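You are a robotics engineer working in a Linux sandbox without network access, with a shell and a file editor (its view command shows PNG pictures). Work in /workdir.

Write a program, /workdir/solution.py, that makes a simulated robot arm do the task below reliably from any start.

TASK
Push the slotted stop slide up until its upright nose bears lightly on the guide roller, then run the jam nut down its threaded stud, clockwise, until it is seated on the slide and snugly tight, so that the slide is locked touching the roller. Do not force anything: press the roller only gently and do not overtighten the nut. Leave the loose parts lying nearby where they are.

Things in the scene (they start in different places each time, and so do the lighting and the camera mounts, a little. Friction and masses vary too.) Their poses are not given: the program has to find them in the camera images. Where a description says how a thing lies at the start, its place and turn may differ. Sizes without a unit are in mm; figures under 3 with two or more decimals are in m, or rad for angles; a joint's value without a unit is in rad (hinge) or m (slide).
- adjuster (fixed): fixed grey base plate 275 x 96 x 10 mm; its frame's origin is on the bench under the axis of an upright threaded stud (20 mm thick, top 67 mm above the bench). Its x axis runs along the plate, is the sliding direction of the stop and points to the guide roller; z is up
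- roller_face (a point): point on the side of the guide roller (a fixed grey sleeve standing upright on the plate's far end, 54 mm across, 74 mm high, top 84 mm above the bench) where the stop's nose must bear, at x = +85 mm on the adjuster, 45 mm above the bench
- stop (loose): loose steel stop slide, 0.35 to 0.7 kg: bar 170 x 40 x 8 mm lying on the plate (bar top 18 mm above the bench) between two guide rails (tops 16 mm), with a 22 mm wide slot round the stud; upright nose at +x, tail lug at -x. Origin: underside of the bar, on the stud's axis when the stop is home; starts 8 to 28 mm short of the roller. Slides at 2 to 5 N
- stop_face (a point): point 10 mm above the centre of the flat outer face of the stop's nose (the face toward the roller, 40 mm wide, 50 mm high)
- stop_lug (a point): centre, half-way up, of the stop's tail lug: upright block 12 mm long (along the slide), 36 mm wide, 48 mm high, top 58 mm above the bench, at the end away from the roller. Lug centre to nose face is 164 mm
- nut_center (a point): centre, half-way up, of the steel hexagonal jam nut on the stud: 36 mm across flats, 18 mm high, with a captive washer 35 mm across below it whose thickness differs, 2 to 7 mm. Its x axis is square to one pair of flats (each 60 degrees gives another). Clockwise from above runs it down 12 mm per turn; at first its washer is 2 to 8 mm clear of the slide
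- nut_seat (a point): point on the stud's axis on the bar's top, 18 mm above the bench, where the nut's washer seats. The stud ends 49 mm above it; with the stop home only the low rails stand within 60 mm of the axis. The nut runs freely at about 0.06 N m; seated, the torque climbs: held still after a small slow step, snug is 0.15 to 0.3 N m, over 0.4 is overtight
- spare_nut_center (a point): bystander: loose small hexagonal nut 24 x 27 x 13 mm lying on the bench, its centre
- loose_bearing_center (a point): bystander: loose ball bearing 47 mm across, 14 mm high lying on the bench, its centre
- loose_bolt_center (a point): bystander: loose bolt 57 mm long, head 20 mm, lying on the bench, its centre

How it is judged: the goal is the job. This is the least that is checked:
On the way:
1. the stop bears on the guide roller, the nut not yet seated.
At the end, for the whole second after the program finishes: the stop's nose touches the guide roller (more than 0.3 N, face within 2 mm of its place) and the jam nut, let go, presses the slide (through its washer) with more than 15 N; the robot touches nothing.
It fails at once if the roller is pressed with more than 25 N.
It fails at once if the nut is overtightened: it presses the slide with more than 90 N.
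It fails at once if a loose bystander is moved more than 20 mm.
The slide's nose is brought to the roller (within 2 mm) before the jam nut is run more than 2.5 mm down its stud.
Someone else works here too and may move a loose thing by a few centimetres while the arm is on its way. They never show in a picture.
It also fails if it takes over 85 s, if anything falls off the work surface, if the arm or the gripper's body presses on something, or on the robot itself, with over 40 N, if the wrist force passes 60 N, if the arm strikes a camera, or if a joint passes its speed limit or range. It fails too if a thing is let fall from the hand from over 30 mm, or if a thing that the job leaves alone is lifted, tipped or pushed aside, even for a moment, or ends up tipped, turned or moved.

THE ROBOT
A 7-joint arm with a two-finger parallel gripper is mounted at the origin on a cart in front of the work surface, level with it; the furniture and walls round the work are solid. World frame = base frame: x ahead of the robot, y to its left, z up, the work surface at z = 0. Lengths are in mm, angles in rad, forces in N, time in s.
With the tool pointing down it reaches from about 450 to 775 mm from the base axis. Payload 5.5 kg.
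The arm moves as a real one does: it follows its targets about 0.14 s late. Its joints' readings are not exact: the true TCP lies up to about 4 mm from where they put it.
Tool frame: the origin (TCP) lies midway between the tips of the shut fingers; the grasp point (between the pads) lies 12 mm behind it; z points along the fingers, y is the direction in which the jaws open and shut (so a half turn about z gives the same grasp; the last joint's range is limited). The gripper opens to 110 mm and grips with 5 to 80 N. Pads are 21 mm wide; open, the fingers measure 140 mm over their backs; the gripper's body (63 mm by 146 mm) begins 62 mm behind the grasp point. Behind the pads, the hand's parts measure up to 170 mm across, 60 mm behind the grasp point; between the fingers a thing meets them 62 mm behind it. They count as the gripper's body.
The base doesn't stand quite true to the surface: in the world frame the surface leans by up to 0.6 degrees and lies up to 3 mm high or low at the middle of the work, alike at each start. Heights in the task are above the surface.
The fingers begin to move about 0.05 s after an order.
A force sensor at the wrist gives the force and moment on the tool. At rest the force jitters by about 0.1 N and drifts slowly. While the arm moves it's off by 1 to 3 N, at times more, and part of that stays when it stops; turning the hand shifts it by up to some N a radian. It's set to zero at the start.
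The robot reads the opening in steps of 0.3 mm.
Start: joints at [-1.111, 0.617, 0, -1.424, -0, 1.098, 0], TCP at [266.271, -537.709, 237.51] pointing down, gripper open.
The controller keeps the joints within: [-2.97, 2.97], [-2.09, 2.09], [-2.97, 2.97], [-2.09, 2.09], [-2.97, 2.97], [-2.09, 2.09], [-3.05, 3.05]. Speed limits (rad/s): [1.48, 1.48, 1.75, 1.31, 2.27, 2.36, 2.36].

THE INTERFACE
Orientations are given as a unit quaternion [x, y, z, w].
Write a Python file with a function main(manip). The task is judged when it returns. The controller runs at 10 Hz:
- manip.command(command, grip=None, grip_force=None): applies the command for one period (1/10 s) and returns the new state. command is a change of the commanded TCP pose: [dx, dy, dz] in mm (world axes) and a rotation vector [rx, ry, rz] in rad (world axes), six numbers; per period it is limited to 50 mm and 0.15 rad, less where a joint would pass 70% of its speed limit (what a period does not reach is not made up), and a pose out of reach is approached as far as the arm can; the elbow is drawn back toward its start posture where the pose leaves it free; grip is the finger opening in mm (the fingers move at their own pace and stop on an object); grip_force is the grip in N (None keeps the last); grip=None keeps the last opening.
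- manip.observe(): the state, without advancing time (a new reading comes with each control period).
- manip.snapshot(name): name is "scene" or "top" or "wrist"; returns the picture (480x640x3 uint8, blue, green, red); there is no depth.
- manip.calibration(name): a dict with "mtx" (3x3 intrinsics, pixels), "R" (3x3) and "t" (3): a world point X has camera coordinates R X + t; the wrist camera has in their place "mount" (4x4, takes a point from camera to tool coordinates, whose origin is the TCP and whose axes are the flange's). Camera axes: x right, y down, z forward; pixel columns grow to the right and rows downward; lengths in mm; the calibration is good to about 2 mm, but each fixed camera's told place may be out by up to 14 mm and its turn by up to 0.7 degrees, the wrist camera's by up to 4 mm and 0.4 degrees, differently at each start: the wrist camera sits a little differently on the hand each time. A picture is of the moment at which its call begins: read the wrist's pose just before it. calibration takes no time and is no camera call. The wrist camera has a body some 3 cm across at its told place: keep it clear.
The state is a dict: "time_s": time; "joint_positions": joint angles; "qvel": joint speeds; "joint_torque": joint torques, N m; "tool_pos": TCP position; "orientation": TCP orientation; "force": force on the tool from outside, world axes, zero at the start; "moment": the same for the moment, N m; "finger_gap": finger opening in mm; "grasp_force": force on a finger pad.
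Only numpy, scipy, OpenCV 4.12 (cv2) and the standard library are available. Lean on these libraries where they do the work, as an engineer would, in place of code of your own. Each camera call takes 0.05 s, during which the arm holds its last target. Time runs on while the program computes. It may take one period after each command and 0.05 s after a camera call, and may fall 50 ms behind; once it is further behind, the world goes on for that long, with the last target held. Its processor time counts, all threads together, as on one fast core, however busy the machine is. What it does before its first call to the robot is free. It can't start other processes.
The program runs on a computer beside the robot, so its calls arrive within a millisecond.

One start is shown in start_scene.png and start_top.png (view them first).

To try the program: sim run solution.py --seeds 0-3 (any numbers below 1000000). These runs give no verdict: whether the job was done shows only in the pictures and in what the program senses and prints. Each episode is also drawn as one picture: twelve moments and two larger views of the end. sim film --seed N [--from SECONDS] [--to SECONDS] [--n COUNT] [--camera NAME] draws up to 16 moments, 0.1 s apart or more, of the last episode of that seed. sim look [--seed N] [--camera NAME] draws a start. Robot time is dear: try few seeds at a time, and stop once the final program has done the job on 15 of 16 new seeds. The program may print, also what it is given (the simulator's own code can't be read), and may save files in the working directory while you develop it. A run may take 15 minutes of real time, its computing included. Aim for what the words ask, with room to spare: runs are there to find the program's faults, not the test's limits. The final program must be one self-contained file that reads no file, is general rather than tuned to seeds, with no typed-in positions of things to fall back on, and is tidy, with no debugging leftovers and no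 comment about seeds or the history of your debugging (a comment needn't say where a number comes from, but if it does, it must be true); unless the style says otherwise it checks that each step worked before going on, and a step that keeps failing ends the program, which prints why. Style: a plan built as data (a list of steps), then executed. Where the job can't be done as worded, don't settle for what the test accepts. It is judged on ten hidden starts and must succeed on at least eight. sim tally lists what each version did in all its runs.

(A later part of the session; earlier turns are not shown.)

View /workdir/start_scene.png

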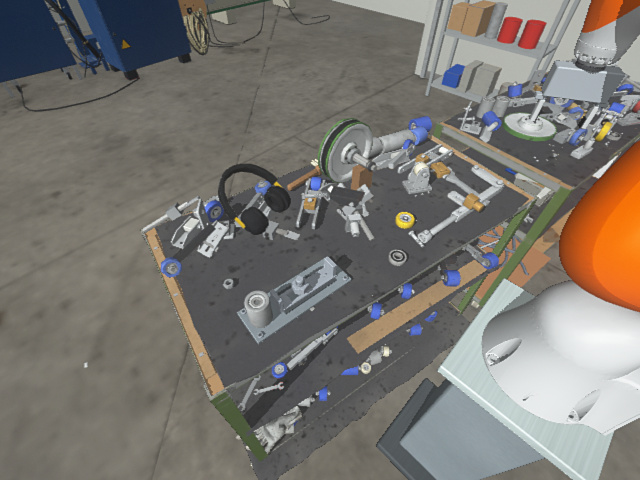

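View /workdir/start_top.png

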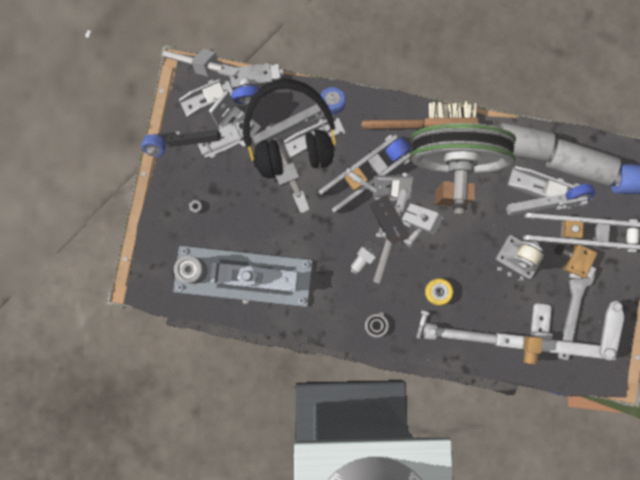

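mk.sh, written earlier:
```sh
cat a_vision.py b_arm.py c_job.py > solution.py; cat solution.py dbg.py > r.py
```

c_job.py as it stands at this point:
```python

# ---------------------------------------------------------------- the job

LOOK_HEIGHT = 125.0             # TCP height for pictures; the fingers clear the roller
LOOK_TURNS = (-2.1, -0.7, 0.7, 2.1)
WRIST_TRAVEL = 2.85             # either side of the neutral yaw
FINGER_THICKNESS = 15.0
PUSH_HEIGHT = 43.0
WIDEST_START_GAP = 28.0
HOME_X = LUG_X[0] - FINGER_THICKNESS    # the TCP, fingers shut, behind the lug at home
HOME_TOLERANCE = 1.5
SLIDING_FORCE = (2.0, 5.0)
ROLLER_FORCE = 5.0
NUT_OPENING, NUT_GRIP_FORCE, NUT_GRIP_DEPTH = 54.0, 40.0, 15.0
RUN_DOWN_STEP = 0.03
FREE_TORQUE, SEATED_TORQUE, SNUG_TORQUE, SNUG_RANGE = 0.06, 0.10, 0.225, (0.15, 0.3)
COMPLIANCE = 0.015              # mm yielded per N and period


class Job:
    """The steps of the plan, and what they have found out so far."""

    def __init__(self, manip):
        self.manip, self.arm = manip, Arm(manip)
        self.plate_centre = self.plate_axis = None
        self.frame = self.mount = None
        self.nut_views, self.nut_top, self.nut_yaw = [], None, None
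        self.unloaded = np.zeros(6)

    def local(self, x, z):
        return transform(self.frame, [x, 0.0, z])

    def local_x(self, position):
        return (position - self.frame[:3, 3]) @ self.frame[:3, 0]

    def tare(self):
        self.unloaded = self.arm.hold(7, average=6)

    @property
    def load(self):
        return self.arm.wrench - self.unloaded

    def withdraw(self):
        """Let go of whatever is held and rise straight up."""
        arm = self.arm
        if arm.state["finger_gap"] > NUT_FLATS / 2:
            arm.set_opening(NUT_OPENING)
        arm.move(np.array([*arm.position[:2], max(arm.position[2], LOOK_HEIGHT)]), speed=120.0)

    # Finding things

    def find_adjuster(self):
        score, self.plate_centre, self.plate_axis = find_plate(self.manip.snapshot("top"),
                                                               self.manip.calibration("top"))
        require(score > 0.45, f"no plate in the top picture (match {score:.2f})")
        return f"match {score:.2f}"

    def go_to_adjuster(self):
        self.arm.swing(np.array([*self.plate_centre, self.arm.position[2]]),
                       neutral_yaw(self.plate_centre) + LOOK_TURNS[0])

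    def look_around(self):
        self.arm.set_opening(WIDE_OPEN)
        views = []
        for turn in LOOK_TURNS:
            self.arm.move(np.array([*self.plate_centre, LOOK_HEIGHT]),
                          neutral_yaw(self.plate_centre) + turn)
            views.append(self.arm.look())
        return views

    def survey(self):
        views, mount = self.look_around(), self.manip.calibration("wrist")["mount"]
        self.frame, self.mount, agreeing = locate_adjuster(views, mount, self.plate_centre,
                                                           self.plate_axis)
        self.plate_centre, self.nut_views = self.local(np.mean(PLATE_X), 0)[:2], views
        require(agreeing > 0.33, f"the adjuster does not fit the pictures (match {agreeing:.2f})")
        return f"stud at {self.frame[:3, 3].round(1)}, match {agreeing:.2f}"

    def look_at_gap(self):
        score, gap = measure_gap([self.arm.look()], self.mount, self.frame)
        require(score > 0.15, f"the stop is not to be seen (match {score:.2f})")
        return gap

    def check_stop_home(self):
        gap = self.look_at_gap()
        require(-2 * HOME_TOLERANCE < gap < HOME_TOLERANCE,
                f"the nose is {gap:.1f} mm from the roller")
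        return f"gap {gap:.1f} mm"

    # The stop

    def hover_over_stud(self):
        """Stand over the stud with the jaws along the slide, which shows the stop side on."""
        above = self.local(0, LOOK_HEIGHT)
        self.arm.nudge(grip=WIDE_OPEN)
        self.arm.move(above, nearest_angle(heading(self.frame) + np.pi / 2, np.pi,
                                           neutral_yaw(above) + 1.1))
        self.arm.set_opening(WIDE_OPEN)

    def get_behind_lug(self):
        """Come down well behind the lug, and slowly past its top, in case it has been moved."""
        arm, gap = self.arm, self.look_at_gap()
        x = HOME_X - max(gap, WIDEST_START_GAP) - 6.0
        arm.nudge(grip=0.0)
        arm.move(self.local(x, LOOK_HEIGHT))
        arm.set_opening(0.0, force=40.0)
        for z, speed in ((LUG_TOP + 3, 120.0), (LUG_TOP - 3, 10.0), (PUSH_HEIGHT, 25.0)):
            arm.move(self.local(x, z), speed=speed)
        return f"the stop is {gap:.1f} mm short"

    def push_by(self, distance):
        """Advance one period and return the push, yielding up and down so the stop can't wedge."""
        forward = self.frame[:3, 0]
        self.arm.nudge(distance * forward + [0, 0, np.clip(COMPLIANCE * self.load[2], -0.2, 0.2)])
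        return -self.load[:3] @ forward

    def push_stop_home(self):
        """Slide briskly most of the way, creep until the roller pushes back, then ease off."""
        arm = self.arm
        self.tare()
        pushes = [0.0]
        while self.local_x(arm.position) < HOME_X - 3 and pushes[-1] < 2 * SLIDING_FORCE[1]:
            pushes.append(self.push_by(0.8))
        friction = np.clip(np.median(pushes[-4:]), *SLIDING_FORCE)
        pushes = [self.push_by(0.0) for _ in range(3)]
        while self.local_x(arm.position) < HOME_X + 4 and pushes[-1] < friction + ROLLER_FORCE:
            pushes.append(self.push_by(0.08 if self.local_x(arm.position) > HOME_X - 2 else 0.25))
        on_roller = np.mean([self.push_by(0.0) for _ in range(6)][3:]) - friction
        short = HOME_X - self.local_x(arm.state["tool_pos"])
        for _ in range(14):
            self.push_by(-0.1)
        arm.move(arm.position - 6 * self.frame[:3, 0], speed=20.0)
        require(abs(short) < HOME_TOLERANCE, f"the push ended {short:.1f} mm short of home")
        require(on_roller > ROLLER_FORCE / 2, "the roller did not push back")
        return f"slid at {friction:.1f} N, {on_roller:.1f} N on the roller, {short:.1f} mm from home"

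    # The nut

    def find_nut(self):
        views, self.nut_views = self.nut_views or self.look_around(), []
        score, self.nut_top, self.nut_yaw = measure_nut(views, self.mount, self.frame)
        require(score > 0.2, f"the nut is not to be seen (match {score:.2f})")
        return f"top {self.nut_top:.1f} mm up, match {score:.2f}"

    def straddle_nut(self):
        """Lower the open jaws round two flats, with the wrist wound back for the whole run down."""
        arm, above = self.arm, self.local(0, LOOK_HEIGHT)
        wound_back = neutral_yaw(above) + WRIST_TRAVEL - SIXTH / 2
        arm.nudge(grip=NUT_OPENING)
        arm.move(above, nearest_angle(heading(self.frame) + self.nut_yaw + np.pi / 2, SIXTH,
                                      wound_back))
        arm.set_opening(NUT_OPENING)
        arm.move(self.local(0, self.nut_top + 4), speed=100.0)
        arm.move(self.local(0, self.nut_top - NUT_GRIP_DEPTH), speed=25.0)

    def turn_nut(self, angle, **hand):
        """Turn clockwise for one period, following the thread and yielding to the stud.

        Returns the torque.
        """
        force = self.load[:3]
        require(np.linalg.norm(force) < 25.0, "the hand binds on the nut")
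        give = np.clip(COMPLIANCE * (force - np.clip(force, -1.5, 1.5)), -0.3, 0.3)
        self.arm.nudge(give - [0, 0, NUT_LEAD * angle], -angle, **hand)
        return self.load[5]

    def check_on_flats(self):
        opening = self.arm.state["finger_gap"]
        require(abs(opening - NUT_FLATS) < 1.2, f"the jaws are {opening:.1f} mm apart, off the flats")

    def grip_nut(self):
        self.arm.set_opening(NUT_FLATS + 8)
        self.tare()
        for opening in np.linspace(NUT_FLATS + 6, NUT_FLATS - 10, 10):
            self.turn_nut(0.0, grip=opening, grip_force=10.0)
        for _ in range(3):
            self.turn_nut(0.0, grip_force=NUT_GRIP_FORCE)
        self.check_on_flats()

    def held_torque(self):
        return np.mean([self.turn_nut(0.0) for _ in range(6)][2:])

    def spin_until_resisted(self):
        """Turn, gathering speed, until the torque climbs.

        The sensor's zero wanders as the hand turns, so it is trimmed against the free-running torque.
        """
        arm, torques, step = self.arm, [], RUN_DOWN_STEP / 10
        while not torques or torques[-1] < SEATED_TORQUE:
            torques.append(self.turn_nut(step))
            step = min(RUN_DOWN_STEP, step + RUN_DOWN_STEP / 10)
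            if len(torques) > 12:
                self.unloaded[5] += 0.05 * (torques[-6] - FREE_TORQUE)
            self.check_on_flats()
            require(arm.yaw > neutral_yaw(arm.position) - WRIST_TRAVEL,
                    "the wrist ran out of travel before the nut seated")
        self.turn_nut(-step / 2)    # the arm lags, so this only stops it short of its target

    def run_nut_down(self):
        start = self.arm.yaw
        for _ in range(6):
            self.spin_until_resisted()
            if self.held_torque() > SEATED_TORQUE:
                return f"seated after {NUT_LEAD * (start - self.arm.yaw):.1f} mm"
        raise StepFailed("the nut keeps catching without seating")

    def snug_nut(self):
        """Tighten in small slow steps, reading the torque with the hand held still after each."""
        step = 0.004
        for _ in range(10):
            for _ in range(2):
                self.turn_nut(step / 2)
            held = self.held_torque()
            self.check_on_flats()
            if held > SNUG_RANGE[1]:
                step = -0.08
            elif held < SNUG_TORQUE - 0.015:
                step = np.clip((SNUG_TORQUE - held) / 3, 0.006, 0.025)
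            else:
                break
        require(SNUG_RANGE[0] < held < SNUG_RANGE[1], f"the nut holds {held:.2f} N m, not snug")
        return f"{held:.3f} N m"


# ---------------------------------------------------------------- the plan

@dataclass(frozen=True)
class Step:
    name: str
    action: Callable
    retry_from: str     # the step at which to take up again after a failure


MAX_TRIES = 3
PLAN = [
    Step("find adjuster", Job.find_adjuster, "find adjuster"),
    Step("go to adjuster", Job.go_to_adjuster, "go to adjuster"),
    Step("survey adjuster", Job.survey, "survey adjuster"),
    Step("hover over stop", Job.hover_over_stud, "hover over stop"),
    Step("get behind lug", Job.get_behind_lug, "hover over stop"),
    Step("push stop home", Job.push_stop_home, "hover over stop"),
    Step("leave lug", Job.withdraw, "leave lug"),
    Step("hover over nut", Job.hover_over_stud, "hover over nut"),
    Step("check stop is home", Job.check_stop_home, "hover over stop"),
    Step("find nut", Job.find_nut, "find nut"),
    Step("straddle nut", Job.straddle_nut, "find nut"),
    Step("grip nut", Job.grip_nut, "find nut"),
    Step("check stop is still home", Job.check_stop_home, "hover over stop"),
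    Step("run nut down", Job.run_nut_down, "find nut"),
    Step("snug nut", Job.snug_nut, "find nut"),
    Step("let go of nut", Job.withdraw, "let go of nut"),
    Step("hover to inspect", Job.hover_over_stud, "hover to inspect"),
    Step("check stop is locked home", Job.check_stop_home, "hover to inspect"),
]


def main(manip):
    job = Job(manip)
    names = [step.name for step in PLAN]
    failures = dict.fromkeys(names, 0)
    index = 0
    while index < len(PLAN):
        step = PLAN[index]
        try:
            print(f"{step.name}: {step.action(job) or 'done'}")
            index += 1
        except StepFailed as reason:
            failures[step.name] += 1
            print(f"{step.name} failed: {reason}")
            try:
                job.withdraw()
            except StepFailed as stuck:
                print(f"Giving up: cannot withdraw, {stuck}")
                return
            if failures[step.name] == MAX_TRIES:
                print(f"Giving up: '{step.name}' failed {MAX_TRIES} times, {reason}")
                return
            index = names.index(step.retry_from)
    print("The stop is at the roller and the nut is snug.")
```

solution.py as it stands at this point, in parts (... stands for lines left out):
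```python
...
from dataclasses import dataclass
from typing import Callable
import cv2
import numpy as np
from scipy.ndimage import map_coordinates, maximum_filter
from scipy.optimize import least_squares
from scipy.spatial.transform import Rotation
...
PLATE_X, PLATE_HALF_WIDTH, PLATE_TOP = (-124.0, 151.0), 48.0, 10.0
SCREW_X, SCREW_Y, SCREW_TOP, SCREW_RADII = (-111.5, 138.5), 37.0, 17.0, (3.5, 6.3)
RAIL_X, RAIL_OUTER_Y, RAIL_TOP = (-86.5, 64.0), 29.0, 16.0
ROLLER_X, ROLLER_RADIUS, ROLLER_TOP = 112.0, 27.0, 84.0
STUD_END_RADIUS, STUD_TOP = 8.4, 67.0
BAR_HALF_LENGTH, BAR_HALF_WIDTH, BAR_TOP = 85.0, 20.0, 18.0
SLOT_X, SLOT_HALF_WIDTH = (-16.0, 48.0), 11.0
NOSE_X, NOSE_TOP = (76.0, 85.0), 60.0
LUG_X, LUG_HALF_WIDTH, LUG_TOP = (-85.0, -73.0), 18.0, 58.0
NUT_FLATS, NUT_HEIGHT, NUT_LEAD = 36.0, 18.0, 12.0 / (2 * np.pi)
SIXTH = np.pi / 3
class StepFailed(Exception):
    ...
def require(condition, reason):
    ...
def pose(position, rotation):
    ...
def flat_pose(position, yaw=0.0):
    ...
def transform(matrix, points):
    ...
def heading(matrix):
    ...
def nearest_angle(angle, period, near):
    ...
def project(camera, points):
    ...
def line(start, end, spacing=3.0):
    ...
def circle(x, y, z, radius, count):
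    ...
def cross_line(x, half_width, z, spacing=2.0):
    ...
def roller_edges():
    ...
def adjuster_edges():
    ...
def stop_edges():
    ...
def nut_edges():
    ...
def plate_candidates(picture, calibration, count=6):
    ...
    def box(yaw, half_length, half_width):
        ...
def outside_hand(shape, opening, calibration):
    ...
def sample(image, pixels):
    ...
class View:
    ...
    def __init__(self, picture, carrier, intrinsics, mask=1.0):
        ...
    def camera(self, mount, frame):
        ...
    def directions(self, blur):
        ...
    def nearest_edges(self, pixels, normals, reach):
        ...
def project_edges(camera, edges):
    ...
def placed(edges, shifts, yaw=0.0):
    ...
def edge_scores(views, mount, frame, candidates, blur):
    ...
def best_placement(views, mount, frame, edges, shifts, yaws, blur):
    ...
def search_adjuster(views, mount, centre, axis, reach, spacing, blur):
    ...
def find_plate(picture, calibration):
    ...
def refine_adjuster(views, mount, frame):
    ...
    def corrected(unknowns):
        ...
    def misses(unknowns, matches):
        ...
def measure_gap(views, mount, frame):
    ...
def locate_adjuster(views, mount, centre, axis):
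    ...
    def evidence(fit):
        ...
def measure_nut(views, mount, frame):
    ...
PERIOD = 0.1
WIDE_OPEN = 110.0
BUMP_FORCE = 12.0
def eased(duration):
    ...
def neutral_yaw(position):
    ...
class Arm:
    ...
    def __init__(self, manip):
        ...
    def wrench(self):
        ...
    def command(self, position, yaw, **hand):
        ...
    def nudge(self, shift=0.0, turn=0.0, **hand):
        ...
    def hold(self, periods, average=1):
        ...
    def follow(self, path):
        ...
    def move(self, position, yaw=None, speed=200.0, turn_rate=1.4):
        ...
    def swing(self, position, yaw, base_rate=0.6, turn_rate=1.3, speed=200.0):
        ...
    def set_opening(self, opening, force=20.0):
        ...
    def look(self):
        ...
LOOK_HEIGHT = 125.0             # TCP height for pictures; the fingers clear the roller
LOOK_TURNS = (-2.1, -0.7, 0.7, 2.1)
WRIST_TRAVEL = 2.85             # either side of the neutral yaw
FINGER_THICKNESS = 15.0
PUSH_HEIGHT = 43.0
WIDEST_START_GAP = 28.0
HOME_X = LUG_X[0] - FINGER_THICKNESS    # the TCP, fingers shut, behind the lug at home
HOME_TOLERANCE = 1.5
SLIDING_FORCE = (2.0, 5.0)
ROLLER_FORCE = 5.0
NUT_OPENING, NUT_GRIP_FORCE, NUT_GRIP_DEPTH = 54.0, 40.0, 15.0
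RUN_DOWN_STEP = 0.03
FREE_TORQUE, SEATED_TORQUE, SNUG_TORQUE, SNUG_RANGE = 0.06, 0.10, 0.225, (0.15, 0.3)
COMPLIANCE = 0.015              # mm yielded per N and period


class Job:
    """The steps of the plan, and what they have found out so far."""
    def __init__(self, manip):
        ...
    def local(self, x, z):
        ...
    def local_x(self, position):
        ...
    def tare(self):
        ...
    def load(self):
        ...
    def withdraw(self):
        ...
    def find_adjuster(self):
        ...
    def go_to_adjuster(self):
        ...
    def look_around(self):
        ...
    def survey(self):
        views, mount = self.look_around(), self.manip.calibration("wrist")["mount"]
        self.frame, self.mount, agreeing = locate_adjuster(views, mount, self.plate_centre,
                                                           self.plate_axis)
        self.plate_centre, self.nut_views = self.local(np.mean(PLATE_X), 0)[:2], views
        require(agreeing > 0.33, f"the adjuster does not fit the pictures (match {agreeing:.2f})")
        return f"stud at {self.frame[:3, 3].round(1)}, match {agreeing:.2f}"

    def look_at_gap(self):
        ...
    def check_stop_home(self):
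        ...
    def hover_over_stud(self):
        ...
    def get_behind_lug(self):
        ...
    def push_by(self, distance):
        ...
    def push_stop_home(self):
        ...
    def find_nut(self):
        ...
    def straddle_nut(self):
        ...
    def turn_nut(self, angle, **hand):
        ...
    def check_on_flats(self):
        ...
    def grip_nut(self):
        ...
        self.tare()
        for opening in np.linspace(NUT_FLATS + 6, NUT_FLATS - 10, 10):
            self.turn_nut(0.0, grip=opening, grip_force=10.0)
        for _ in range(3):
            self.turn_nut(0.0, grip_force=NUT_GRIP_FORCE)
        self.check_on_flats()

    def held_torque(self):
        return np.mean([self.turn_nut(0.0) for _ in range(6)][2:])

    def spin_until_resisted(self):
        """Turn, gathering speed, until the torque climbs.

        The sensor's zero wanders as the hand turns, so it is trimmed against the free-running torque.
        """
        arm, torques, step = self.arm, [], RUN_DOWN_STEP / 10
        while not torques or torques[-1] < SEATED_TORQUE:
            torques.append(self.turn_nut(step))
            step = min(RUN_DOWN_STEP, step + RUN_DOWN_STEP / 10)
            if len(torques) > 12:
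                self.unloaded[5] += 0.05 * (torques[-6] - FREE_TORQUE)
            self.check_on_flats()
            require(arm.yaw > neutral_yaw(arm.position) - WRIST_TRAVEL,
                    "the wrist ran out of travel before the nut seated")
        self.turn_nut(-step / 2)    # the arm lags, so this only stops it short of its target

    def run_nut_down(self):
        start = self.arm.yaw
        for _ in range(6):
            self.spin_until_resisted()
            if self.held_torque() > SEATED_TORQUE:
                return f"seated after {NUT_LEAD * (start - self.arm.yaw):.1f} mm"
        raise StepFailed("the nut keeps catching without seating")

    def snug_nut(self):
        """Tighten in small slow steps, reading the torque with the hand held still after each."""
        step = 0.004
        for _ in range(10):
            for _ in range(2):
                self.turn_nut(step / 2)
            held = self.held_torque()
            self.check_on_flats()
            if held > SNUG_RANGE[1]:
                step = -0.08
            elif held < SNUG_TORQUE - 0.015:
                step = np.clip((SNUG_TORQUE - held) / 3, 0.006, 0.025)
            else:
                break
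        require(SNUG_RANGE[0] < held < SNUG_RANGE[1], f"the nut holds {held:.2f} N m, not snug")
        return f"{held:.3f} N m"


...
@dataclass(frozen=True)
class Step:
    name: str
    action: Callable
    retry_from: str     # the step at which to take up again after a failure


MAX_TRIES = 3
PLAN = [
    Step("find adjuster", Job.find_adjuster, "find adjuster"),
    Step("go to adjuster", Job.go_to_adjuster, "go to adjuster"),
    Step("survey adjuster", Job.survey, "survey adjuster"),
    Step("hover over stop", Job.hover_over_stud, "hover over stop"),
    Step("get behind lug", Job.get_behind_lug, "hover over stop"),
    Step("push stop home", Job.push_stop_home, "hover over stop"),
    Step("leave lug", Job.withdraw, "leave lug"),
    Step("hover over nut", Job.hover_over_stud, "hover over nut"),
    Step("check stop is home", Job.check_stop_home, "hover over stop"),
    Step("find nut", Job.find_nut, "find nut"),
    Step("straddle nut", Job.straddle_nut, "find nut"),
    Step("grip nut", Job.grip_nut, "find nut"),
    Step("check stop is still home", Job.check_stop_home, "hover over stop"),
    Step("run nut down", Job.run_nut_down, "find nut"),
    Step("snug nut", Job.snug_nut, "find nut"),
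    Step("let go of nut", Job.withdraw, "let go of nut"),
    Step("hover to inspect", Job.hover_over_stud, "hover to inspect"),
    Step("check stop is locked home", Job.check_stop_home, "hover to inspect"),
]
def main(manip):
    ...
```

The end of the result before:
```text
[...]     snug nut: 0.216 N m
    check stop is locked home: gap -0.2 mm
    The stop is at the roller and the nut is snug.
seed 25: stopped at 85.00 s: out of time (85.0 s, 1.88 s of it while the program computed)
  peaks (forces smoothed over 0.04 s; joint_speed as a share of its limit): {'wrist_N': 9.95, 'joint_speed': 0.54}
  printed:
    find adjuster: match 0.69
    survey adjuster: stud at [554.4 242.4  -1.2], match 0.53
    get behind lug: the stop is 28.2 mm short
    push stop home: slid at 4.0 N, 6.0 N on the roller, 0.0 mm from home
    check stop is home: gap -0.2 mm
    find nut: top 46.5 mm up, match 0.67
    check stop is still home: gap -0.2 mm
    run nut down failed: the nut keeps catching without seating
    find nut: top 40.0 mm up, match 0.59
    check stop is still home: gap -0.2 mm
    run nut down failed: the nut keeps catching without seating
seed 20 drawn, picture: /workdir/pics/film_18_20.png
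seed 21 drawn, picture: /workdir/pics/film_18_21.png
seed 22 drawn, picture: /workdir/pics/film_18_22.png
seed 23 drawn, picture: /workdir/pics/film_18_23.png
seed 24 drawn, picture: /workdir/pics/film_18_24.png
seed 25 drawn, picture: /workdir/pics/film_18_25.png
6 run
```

```bash
cd /workdir; sed 's/^MAX_TRIES = 3/MAX_TRIES = 1/' r.py > r1.py; k=$(sim run r1.py --seeds 21 | awk '/key/{print $2}'); python3 - <<E
import pickle,numpy as np
from solution import *
log,p=pickle.load(open('d/r_$k.pkl','rb'))
g=[l for l in log if l[2]['grasp_force']>35 and l[2]['finger_gap']>30]
for l in g[-90:]: print(round(l[0][5],4), round(heading(Rotation.from_quat(l[2]['orientation']).as_matrix()),4), l[2]['moment'][2].round(3),l[2]['force'].round(1))
E
```

```text
-0.03 -1.8014 0.067 [-1.7  1.5  1.9]
-0.03 -1.8314 0.077 [-2.4  1.3  1.7]
-0.03 -1.8614 0.056 [-1.9  1.3  1.8]
-0.03 -1.8913 0.052 [-1.9  1.1  2.2]
-0.03 -1.9214 0.061 [-1.9  1.3  1.9]
-0.03 -1.9514 0.057 [-1.8  1.4  1.7]
-0.03 -1.9814 0.056 [-1.9  1.5  2.2]
-0.03 -2.0113 0.057 [-1.8  1.3  1.8]
-0.03 -2.0414 0.042 [-2.   1.4  1.8]
-0.03 -2.0714 0.056 [-2.   1.1  1.7]
-0.03 -2.1014 0.051 [-1.5  1.8  2. ]
-0.03 -2.1313 0.07 [-1.6  1.5  1.7]
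-0.03 -2.1614 0.066 [-2.   1.5  1.7]
-0.03 -2.1914 0.059 [-1.9  1.3  1.5]
-0.03 -2.2213 0.067 [-1.9  1.3  1.7]
-0.03 -2.2513 0.061 [-1.8  1.6  1.8]
-0.03 -2.2813 0.05 [-2.1  1.6  2.1]
-0.03 -2.3114 0.056 [-1.8  1.4  1.7]
-0.03 -2.3414 0.066 [-1.9  1.5  1.7]
-0.03 -2.3714 0.069 [-2.2  1.7  1.7]
-0.03 -2.4014 0.05 [-1.8  1.2  0.9]
-0.03 -2.4314 0.043 [-1.6  1.3  1.6]
-0.03 -2.4614 0.049 [-1.3  1.3  1.6]
-0.03 -2.4914 0.044 [-1.8  1.4  1.4]
-0.03 -2.5214 0.052 [-1.8  1.7  1.4]
-0.03 -2.5514 0.041 [-1.6  1.6  1.7]
-0.03 -2.5814 0.064 [-1.5  1.3  1.4]
-0.03 -2.6113 0.044 [-1.9  1.4  1.5]
-0.03 -2.6413 0.067 [-1.7  1.9  1.4]
-0.03 -2.6714 0.067 [-2.3  1.7  1.7]
-0.03 -2.7014 0.056 [-1.9  1.1  1.4]
-0.03 -2.7314 0.055 [-1.5  1.7  1.4]
-0.03 -2.7614 0.053 [-1.7  1.7  1.3]
-0.03 -2.7914 0.059 [-1.6  1.8  1.2]
-0.03 -2.8214 0.052 [-1.6  1.7  1.3]
-0.03 -2.8514 0.044 [-1.3  1.4  1.4]
-0.03 -2.8813 0.06 [-1.3  1.9  1.7]
-0.03 -2.9114 0.046 [-1.6  1.6  1.2]
-0.03 -2.9414 0.069 [-1.7  1.7  1.4]
-0.03 -2.9714 0.084 [-1.4  1.4  2.2]
-0.03 -3.0014 0.115 [-1.5  1.4  2.8]
0.015 -3.0239 0.163 [-1.8  0.9  3. ]
0.0 -3.0258 0.153 [-1.5  1.1  2.4]
0.0 -3.0252 0.114 [-1.2  1.3  1.5]
0.0 -3.025 0.099 [-1.3  1.2  1.1]
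0.0 -3.025 0.088 [-1.2  1.   1. ]
0.0 -3.0249 0.101 [-1.3  1.   0.9]
0.0 -3.0249 0.094 [-1.2  1.   0.7]
-0.003 -3.0254 0.107 [-1.2  0.9  0.6]
0.003 -3.0264 0.159 [-1.1  0.8  0.5]
0.0 -3.0256 0.108 [-1.1  0.8  0.3]
0.0 -3.0252 0.085 [-1.1  0.8  0.1]
0.0 -3.025 0.074 [-1.1  0.7  0.1]
0.0 -3.025 0.062 [-1.1  0.7  0.1]
0.0 -3.025 0.088 [-1.   0.8 -0.2]
0.0 -3.025 0.077 [-1.   0.8 -0.3]
-0.003 -3.0254 0.119 [-0.9  0.6 -0.3]
0.003 -3.0264 0.137 [-0.9  0.5 -0.3]
0.0 -3.0256 0.084 [-1.   0.5 -0.4]
0.0 -3.0251 0.076 [-0.9  0.4 -0.6]
0.0 -3.0251 0.057 [-0.7  0.3 -0.6]
0.0 -3.025 0.069 [-0.8  0.5 -0.6]
0.0 -3.025 0.06 [-0.9  0.4 -0.5]
0.0 -3.0249 0.062 [-0.8  0.3 -0.7]
-0.003 -3.0255 0.095 [-0.8  0.5 -0.7]
-0.006 -3.0279 0.143 [-0.8  0.2 -0.7]
0.0045 -3.031 0.153 [-0.8  0.1 -0.6]
0.0 -3.0302 0.111 [-0.9  0.2 -0.7]
0.0 -3.0297 0.094 [-0.7  0.4 -0.9]
0.0 -3.0295 0.097 [-0.9  0.3 -0.9]
0.0 -3.0295 0.075 [-0.7  0.3 -1.1]
0.0 -3.0295 0.077 [-0.7  0.1 -1.1]
0.0 -3.0294 0.08 [-0.6  0.2 -1. ]
-0.003 -3.0299 0.105 [-0.9  0.3 -1.2]
0.003 -3.031 0.159 [-0.6  0.1 -1.2]
0.0 -3.0301 0.097 [-0.6  0.2 -1.3]
0.0 -3.0297 0.088 [-0.8  0.1 -1.2]
0.0 -3.0296 0.083 [-0.7  0.1 -1.6]
0.0 -3.0295 0.088 [-0.6  0.1 -1.6]
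0.0 -3.0295 0.074 [-0.6  0.2 -1.2]
0.0 -3.0295 0.064 [-0.7  0.1 -1.3]
-0.003 -3.0299 0.093 [-0.8  0.1 -1.3]
-0.006 -3.0324 0.153 [-0.6 -0.  -1.2]
0.0045 -3.0355 0.162 [-0.5 -0.1 -1. ]
0.0 -3.0347 0.117 [-0.6 -0.3 -1.4]
0.0 -3.0342 0.076 [-0.6  0.1 -1.3]
0.0 -3.034 0.084 [-0.7  0.  -1.2]
0.0 -3.034 0.068 [-0.5 -0.  -1.4]
0.0 -3.034 0.079 [-0.7 -0.1 -1.3]
0.0 -3.0339 0.079 [-0.6 -0.1 -1.4]
```

```bash
cd /workdir; python3 - <<'E'
s=open('c_job.py').read()
s=s.replace("        self.turn_nut(-step / 2)    # the arm lags, so this only stops it short of its target\n","")
s=s.replace('''    def held_torque(self):
        return np.mean([self.turn_nut(0.0) for _ in range(6)][2:])
''','''    def step_and_hold(self, angle):
        """Turn slowly, then stand still; returns the torque held and the highest on the way."""
        torques = [self.turn_nut(part) for part in [angle / 2] * 2 + [0.0] * 6]
        return np.mean(torques[-4:]), max(torques)
''')
s=s.replace('''            if self.held_torque() > SEATED_TORQUE:''','''            held, _ = self.step_and_hold(0.004)
            if held > SEATED_TORQUE:''')
s=s.replace('''        step = 0.004
        for _ in range(10):
            for _ in range(2):
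                self.turn_nut(step / 2)
            held = self.held_torque()
''','''        step = 0.002
        for _ in range(10):
            held, peak = self.step_and_hold(step)
''')
s=s.replace("elif held < SNUG_TORQUE - 0.015:","elif step < 0 or (held < SNUG_TORQUE - 0.015 and peak < SNUG_RANGE[1]):")
s=s.replace("step = -0.08\n","step = -0.08    # too tight: slacken and come up again\n")
s=s.replace('''f"stud at {self.frame[:3, 3].round(1)}, match''','''f"stud at {self.frame[:3, 3].round(1).tolist()}, match''')
s=s.replace("RUN_DOWN_STEP = 0.03","RUN_DOWN_STEP = 0.026           # per period; slow enough that the arm's lag can't overtighten")
open('c_job.py','w').write(s)
E
sh mk.sh; sim run solution.py --seeds 100-103 | grep -v ': done'
```

```text
seed 100: ran (58.47 s, 1.92 s of it while the program computed)
  peaks (forces smoothed over 0.04 s; joint_speed as a share of its limit): {'wrist_N': 8.76, 'joint_speed': 0.53}
  printed:
    find adjuster: match 0.71
    survey adjuster: stud at [569.0, 265.6, -1.2], match 0.51
    get behind lug: the stop is 20.4 mm short
    push stop home: slid at 3.2 N, 5.6 N on the roller, 0.2 mm from home
    check stop is home: gap 0.0 mm
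    find nut: top 45.5 mm up, match 0.63
    check stop is still home: gap -0.2 mm
    run nut down: seated after 4.5 mm
    snug nut: 0.214 N m
    check stop is locked home: gap 0.2 mm
    The stop is at the roller and the nut is snug.
seed 101: ran (66.1 s, 1.65 s of it while the program computed)
  peaks (forces smoothed over 0.04 s; joint_speed as a share of its limit): {'wrist_N': 8.35, 'joint_speed': 0.53}
  printed:
    find adjuster: match 0.78
    survey adjuster: stud at [552.2, 214.5, -1.2], match 0.53
    get behind lug: the stop is 22.0 mm short
    push stop home: slid at 2.5 N, 6.1 N on the roller, -0.4 mm from home
    check stop is home: gap -0.6 mm
    find nut: top 45.0 mm up, match 0.61
    check stop is still home: gap -1.0 mm
    run nut down: seated after 5.8 mm
    snug nut: 0.242 N m
    check stop is locked home: gap -0.2 mm
    The stop is at the roller and the nut is snug.
seed 102: ran (65.83 s, 1.63 s of it while the program computed)
  peaks (forces smoothed over 0.04 s; joint_speed as a share of its limit): {'wrist_N': 32.54, 'joint_speed': 0.53}
  printed:
    find adjuster: match 0.72
    survey adjuster: stud at [539.7, 176.6, -5.8], match 0.50
    get behind lug failed: the hand met something on its way
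    get behind lug failed: the hand met something on its way
    get behind lug: the stop is 10.0 mm short
    push stop home failed: the hand met something on its way
    get behind lug: the stop is 10.0 mm short
    push stop home failed: the hand met something on its way
    get behind lug: the stop is 10.0 mm short
    push stop home failed: the hand met something on its way
    Giving up: 'push stop home' failed 3 times, the hand met something on its way
seed 103: ran (62.33 s, 1.88 s of it while the program computed)
  peaks (forces smoothed over 0.04 s; joint_speed as a share of its limit): {'wrist_N': 10.18, 'joint_speed': 0.53}
  printed:
    find adjuster: match 0.74
    survey adjuster: stud at [549.7, 190.5, -3.0], match 0.52
    get behind lug: the stop is 27.4 mm short
    push stop home: slid at 4.1 N, 5.9 N on the roller, -0.4 mm from home
    check stop is home: gap -0.4 mm
    find nut: top 46.0 mm up, match 0.61
    check stop is still home: gap -0.8 mm
    run nut down: seated after 5.5 mm
    snug nut: 0.211 N m
    check stop is locked home: gap -0.2 mm
    The stop is at the roller and the nut is snug.
seed 100 drawn, picture: /workdir/pics/film_23_100.png
seed 101 drawn, picture: /workdir/pics/film_23_101.png
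seed 102 drawn, picture: /workdir/pics/film_23_102.png
seed 103 drawn, picture: /workdir/pics/film_23_103.png
4 run
```

```bash
cd /workdir; cp $(sim film --seed 102 --from 16 --to 23 --n 6 --camera wrist | grep -o '/workdir.*png') f1.png; cp $(sim film --seed 102 --from 18.5 --to 21 --n 4 --camera scene | grep -o '/workdir.*png') f2.png; a=$(sim look --seed 102 --camera top | awk '{print $2}'); b=$(sim look --seed 102 --camera scene | awk '{print $2}'); python3 -c "
import cv2,numpy as np
cv2.imwrite('m.png',cv2.resize(np.hstack([cv2.imread('$a')[120:340,190:450],cv2.imread('$b')[130:350,200:460]]),None,fx=3.5,fy=3.5,interpolation=cv2.INTER_CUBIC))"
```

View /workdir/f1.png

View /workdir/f2.png

View /workdir/m.png

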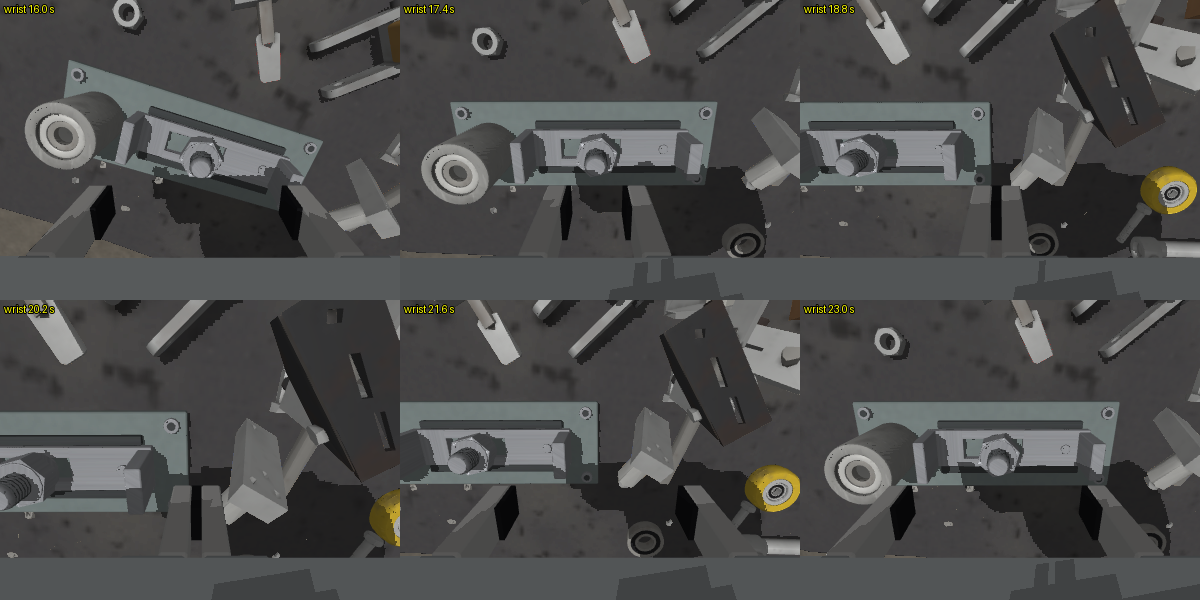

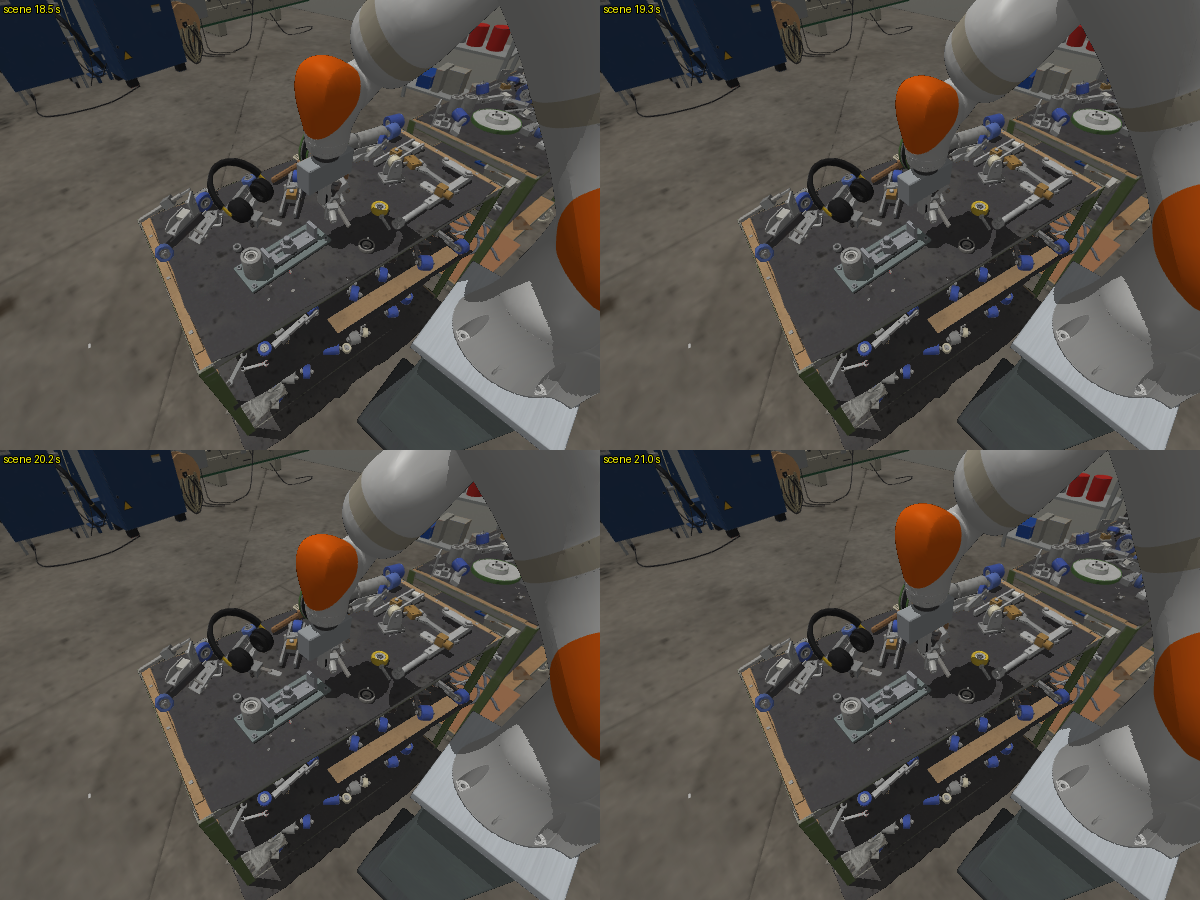

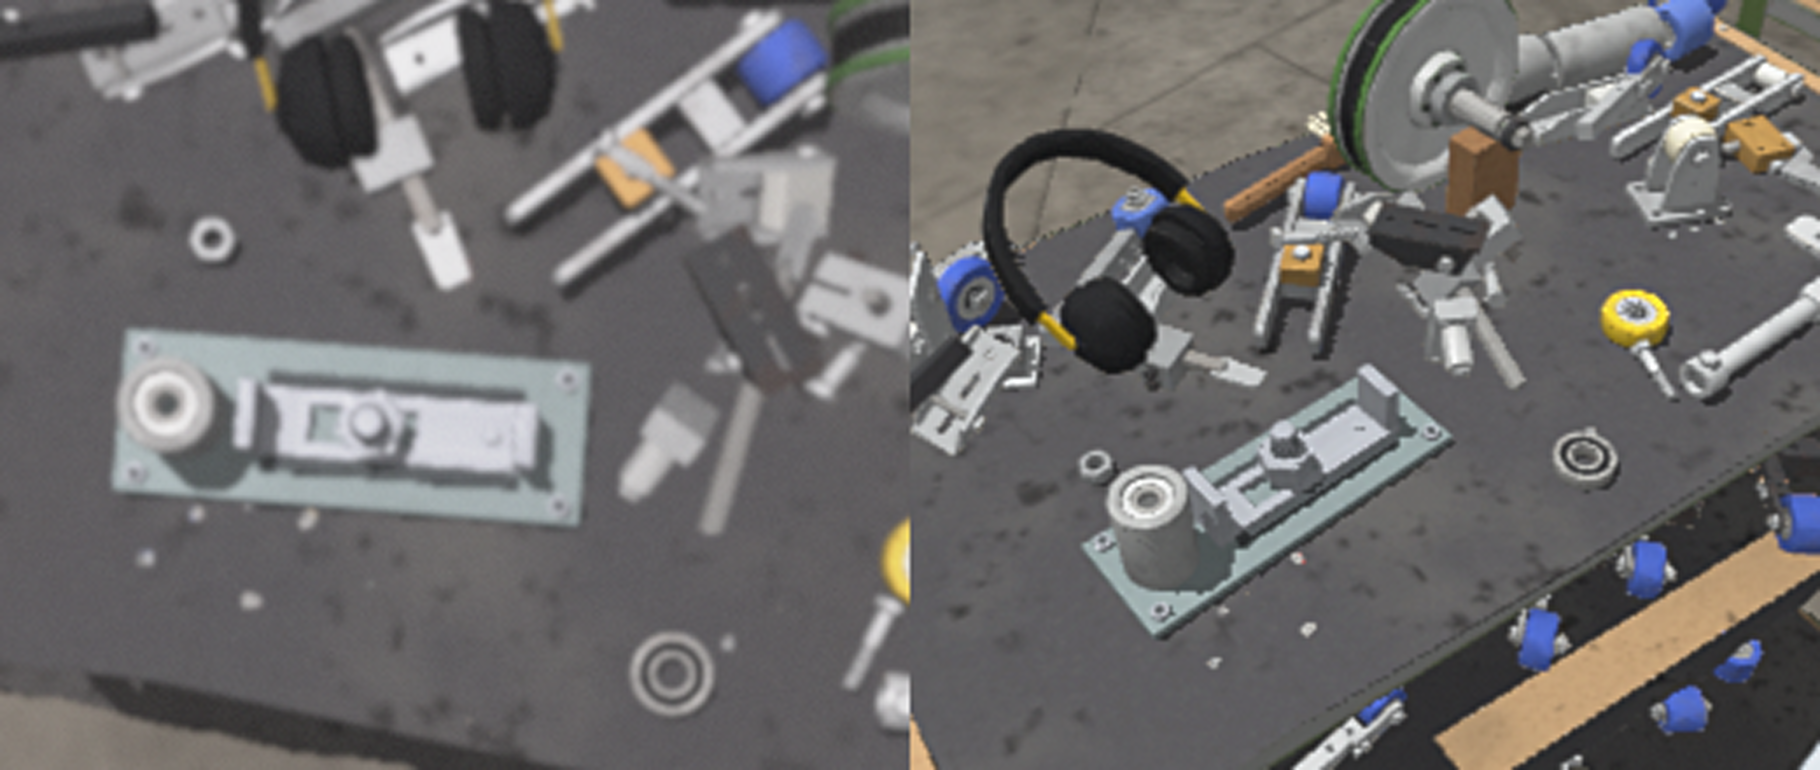

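```bash
cd /workdir; python3 - <<'E'
s=open('c_job.py').read()
a=s.index("FINGER_THICKNESS = ");b=s.index("HOME_TOLERANCE = ")
s=s[:a]+'''PUSH_HEIGHT, PUSH_OPENING, LUG_CLEARANCE = 44.0, 24.0, 2.5
HOME_X = LUG_X[0] + PUSH_OPENING / 2    # the TCP when the rear pad has pushed the lug home
'''+s[b:]
a=s.index("    def get_behind_lug");b=s.index("        for z, speed in")
s=s[:a]+'''    def straddle_lug(self):
        """Lower the jaws loosely round the lug, which keeps them clear of things behind the plate.

        They pass the lug's top slowly, in case the stop has been moved since the picture.
        """
        arm, gap = self.arm, self.look_at_gap()
        x = HOME_X - gap - LUG_CLEARANCE
        arm.nudge(grip=PUSH_OPENING)
        arm.move(self.local(x, LOOK_HEIGHT))
        arm.set_opening(PUSH_OPENING, force=60.0)
'''+s[b:]
s=s.replace('"get behind lug", Job.get_behind_lug','"straddle lug", Job.straddle_lug')
s=s.replace('''        if arm.state["finger_gap"] > NUT_FLATS / 2:''','''        if arm.state["finger_gap"] > PUSH_OPENING + 5:''')
s=s.replace('''short = HOME_X - self.local_x(arm.state["tool_pos"])''','''short = LUG_X[0] + arm.state["finger_gap"] / 2 - self.local_x(arm.state["tool_pos"])''')
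s=s.replace("arm.move(arm.position - 6 * self.frame[:3, 0], speed=20.0)","arm.move(arm.position - 4 * self.frame[:3, 0], speed=15.0)")
open('c_job.py','w').write(s)
E
sh mk.sh; sim run r.py --seeds 102 | grep -v ': done' | tee o.txt; k=$(awk '/key/{print $2}' o.txt); python3 - <<E
import pickle,numpy as np
np.set_printoptions(precision=2,suppress=True)
log,p=pickle.load(open('d/r_$k.pkl','rb'))
for l in log:
    s=l[2]
    if s['finger_gap']<30 and s['tool_pos'][2]<42: print(round(s['time_s'],1),l[0][:3],s['tool_pos'],s['force'],round(s['finger_gap'],1))
E
```

```text
seed 102: ran (57.15 s, 2.0 s of it while the program computed)
  peaks (forces smoothed over 0.04 s; joint_speed as a share of its limit): {'wrist_N': 10.2, 'joint_speed': 0.53}
  printed:
    key 152429
    find adjuster: match 0.72
    survey adjuster: stud at [539.7, 176.5, -5.8], match 0.50
    straddle lug: the stop is 9.8 mm short
    push stop home: slid at 3.7 N, 6.7 N on the roller, -0.0 mm from home
    check stop is home: gap -0.2 mm
    find nut: top 46.0 mm up, match 0.53
    check stop is still home: gap -0.6 mm
    run nut down: seated after 3.4 mm
    snug nut: 0.225 N m
    check stop is locked home: gap -0.4 mm
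    The stop is at the roller and the nut is snug.
seed 102 drawn, picture: /workdir/pics/film_24_102.png
1 run
21.5 [ 0.   -0.01 -1.57] [530.57  92.    41.54] [-0.01  0.03  0.02] 24.1
21.6 [ 0.   -0.   -0.61] [530.57  92.02  39.93] [ 0.26 -0.06  0.02] 24.1
21.7 [0. 0. 0.] [530.55  91.98  39.03] [ 0.06  0.31 -0.3 ] 24.1
21.8 [0. 0. 0.] [530.58  91.97  38.75] [ 0.11  0.26 -0.12] 24.1
21.9 [0. 0. 0.] [530.59  91.99  38.68] [ 0.17  0.28 -0.03] 24.1
22.0 [0. 0. 0.] [530.59  91.98  38.67] [ 0.11  0.15 -0.14] 24.1
22.1 [0. 0. 0.] [530.58  91.99  38.66] [0.05 0.27 0.01] 24.1
22.2 [0. 0. 0.] [530.57  92.01  38.66] [ 0.15  0.17 -0.15] 24.1
22.3 [0. 0. 0.] [530.58  91.98  38.66] [ 0.08  0.14 -0.05] 24.1
22.4 [0. 0. 0.] [530.58  91.98  38.65] [ 0.07  0.2  -0.11] 24.1
22.5 [0. 0. 0.] [530.57  91.97  38.64] [ 0.17  0.16 -0.01] 24.1
22.6 [0. 0. 0.] [530.59  91.99  38.66] [ 0.06  0.11 -0.04] 24.1
22.7 [ 0.08  0.8  -0.  ] [530.6   92.09  38.66] [ 0.18 -0.03 -0.23] 24.1
22.8 [ 0.08  0.8  -0.01] [530.64  92.68  38.66] [-0.07 -0.02 -0.05] 24.1
22.9 [ 0.08  0.8  -0.  ] [530.73  93.4   38.66] [ 0.2  -0.01 -0.21] 24.1
23.0 [ 0.08  0.8  -0.01] [530.81  94.11  38.65] [-0.33 -3.55  0.87] 24.1
23.1 [0.08 0.8  0.01] [530.89  94.67  38.64] [-0.35 -3.62  0.89] 24.1
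23.2 [0.08 0.8  0.01] [530.95  95.49  38.63] [-0.34 -3.63  0.95] 24.1
23.3 [0.08 0.8  0.01] [531.05  96.27  38.67] [-0.17 -3.54  0.59] 24.1
23.4 [0.08 0.8  0.01] [531.12  97.09  38.65] [-0.22 -3.66  0.65] 24.1
23.5 [0.08 0.8  0.01] [531.21  97.89  38.66] [-0.25 -3.55  0.73] 24.1
23.6 [0.08 0.8  0.01] [531.29  98.66  38.66] [-0.5  -3.53  0.44] 24.1
23.7 [0.08 0.8  0.  ] [531.37  99.49  38.67] [-0.47 -3.45  0.35] 24.1
23.8 [0.08 0.8  0.  ] [531.45 100.26  38.68] [-0.42 -3.5   0.38] 24.1
23.9 [0.   0.   0.01] [531.54 100.95  38.69] [-0.38 -3.47  0.53] 24.1
24.0 [0.   0.   0.01] [531.57 101.19  38.68] [-0.26 -3.28  0.4 ] 24.1
24.1 [0.   0.   0.01] [531.58 101.28  38.69] [-0.06 -3.06 -0.33] 24.1
24.2 [ 0.03  0.25 -0.01] [531.57 101.35  38.7 ] [-0.25 -3.15 -0.19] 24.1
24.3 [ 0.03  0.25 -0.  ] [531.56 101.52  38.67] [-0.27 -3.01  0.07] 24.1
24.4 [0.03 0.25 0.  ] [531.6  101.73  38.68] [-0.37 -3.11  0.12] 24.1
24.5 [0.01 0.08 0.  ] [531.62 101.97  38.68] [-0.29 -3.2   0.2 ] 24.1
24.6 [0.01 0.08 0.  ] [531.63 102.11  38.68] [-0.45 -3.13  0.21] 24.1
24.7 [0.01 0.08 0.  ] [531.65 102.17  38.68] [-0.31 -3.2   0.13] 24.1
24.8 [0.01 0.08 0.  ] [531.65 102.28  38.67] [-0.11 -3.24  0.03] 24.1
24.9 [0.01 0.08 0.  ] [531.66 102.35  38.68] [-0.3  -3.22  0.04] 24.1
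25.0 [0.01 0.08 0.  ] [531.66 102.44  38.69] [-0.38 -2.98 -0.11] 24.1
25.1 [ 0.01  0.08 -0.  ] [531.68 102.53  38.69] [-0.27 -3.05 -0.12] 24.1
25.2 [ 0.01  0.08 -0.  ] [531.7  102.58  38.7 ] [-0.32 -2.9  -0.13] 24.1
25.3 [ 0.01  0.08 -0.  ] [531.67 102.68  38.68] [-0.65 -3.01 -0.22] 24.1
25.4 [ 0.01  0.08 -0.  ] [531.71 102.74  38.7 ] [-0.59 -3.07  0.16] 24.1
25.5 [0.01 0.08 0.  ] [531.7  102.82  38.69] [-0.46 -2.99  0.14] 24.1
25.6 [0.01 0.08 0.  ] [531.7  102.91  38.67] [-0.41 -3.04  0.19] 24.1
25.7 [0.01 0.08 0.  ] [531.73 103.01  38.7 ] [-0.41 -2.95 -0.14] 24.1
25.8 [ 0.01  0.08 -0.  ] [531.73 103.07  38.67] [-0.19 -2.9  -0.17] 24.1
25.9 [ 0.01  0.08 -0.  ] [531.74 103.17  38.69] [-0.4  -3.06 -0.15] 24.1
26.0 [ 0.01  0.08 -0.  ] [531.74 103.24  38.68] [-0.45 -2.96 -0.06] 24.1
26.1 [ 0.01  0.08 -0.  ] [531.77 103.3   38.69] [-0.41 -3.04 -0.01] 24.1
26.2 [0.01 0.08 0.  ] [531.78 103.39  38.69] [-0.52 -3.03 -0.2 ] 24.1
26.3 [ 0.01  0.08 -0.  ] [531.77 103.49  38.68] [-0.61 -3.19  0.07] 24.1
26.4 [0.01 0.08 0.  ] [531.78 103.54  38.69] [-0.37 -3.14  0.13] 24.1
26.5 [0.01 0.08 0.  ] [531.77 103.64  38.67] [-0.57 -3.21 -0.08] 24.1
26.6 [ 0.01  0.08 -0.  ] [531.81 103.7   38.68] [-0.43 -3.18  0.11] 24.1
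26.7 [0.01 0.08 0.  ] [531.83 103.76  38.71] [-0.37 -2.94  0.05] 24.1
26.8 [0.01 0.08 0.  ] [531.82 103.85  38.7 ] [-0.41 -3.24  0.03] 24.1
26.9 [0.01 0.08 0.  ] [531.82 103.96  38.69] [-0.22 -3.08 -0.01] 24.1
27.0 [0.01 0.08 0.  ] [531.83 104.03  38.69] [-0.32 -2.98 -0.22] 24.1
27.1 [ 0.01  0.08 -0.  ] [531.83 104.12  38.68] [-0.33 -3.17 -0.21] 24.1
27.2 [ 0.01  0.08 -0.  ] [531.86 104.16  38.69] [-0.5  -3.53  0.17] 24.1
27.3 [0.01 0.08 0.  ] [531.84 104.21  38.68] [-0.66 -4.17  0.23] 24.1
27.4 [0.01 0.08 0.  ] [531.87 104.24  38.71] [-0.86 -5.    0.52] 24.1
27.5 [0.01 0.08 0.01] [531.86 104.25  38.69] [-0.58 -5.64  0.51] 24.1
27.6 [0.01 0.08 0.01] [531.86 104.26  38.68] [-0.59 -6.46  0.24] 24.1
27.7 [0.01 0.08 0.  ] [531.86 104.27  38.68] [-0.66 -7.38  0.28] 24.1
27.8 [0.01 0.08 0.  ] [531.87 104.28  38.68] [-0.78 -8.14  0.39] 24.1
27.9 [0.01 0.08 0.01] [531.87 104.31  38.7 ] [-0.66 -9.1   0.36] 24.1
28.0 [0.   0.   0.01] [531.85 104.3   38.67] [-0.72 -9.8   0.19] 24.1
28.1 [0. 0. 0.] [531.87 104.3   38.69] [ -0.67 -10.17   0.26] 24.1
28.2 [0. 0. 0.] [531.9 104.3  38.7] [ -0.58 -10.34  -0.1 ] 24.1
28.3 [ 0.  0. -0.] [531.86 104.28  38.69] [ -0.66 -10.2   -0.23] 24.1
28.4 [ 0.  0. -0.] [531.9 104.3  38.7] [ -0.42 -10.3   -0.14] 24.1
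28.5 [ 0.  0. -0.] [531.88 104.31  38.7 ] [ -0.61 -10.13  -0.13] 24.1
28.6 [-0.01 -0.1  -0.  ] [531.87 104.31  38.68] [-0.75 -9.86 -0.1 ] 24.1
28.7 [-0.01 -0.1  -0.  ] [531.88 104.27  38.7 ] [-0.36 -9.06 -0.37] 24.1
28.8 [-0.01 -0.1  -0.  ] [531.89 104.27  38.7 ] [-0.25 -8.16 -0.59] 24.1
28.9 [-0.01 -0.1  -0.01] [531.87 104.25  38.69] [-0.09 -7.09 -0.69] 24.1
29.0 [-0.01 -0.1  -0.01] [531.89 104.22  38.69] [-0.1  -6.08 -0.72] 24.1
29.1 [-0.01 -0.1  -0.01] [531.9 104.2  38.7] [-0.15 -5.08 -0.72] 24.1
29.2 [-0.01 -0.1  -0.01] [531.88 104.15  38.69] [-0.06 -4.07 -0.4 ] 24.1
29.3 [-0.01 -0.1  -0.  ] [531.86 104.14  38.69] [-0.04 -3.08 -0.45] 24.1
29.4 [-0.01 -0.1  -0.01] [531.87 104.12  38.7 ] [-0.06 -2.24 -0.63] 24.1
29.5 [-0.01 -0.1  -0.01] [531.87 104.09  38.7 ] [ 0.05 -1.33 -0.58] 24.1
29.6 [-0.01 -0.1  -0.01] [531.86 104.08  38.69] [-0.02 -0.44 -0.36] 24.1
29.7 [-0.01 -0.1  -0.  ] [531.85 103.98  38.69] [-0.06 -0.08 -0.16] 24.1
29.8 [-0.01 -0.1  -0.  ] [531.86 103.9   38.71] [-0.03 -0.04 -0.2 ] 24.1
29.9 [-0.01 -0.1  -0.  ] [531.82 103.78  38.68] [ 0.01 -0.07 -0.2 ] 24.1
30.0 [-0.07 -0.62  0.  ] [531.81 103.64  38.68] [ 0.1   0.07 -0.1 ] 24.1
30.1 [-0.14 -1.37  0.01] [531.73 103.08  38.69] [-0.03  0.35 -0.26] 24.1
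30.2 [-0.14 -1.37  0.01] [531.64 101.97  38.7 ] [-0.08  0.1  -0.34] 24.1
30.3 [-0.07 -0.62  0.  ] [531.51 100.78  38.7 ] [-0.13 -0.05 -0.22] 24.1
30.4 [0. 0. 0.] [531.42 100.02  38.7 ] [-0.11 -0.15 -0.18] 24.1
30.5 [0. 0. 0.] [531.4   99.78  38.7 ] [-0.14 -0.02 -0.16] 24.1
30.6 [0. 0. 0.] [531.38  99.73  38.7 ] [-0.06 -0.06 -0.24] 24.1
30.7 [0.   0.   2.01] [531.35  99.71  38.99] [-0.06  0.13 -0.36] 24.1
30.8 [0.   0.   5.51] [531.33  99.69  40.89] [ 0.05 -0.12 -1.14] 24.1
```

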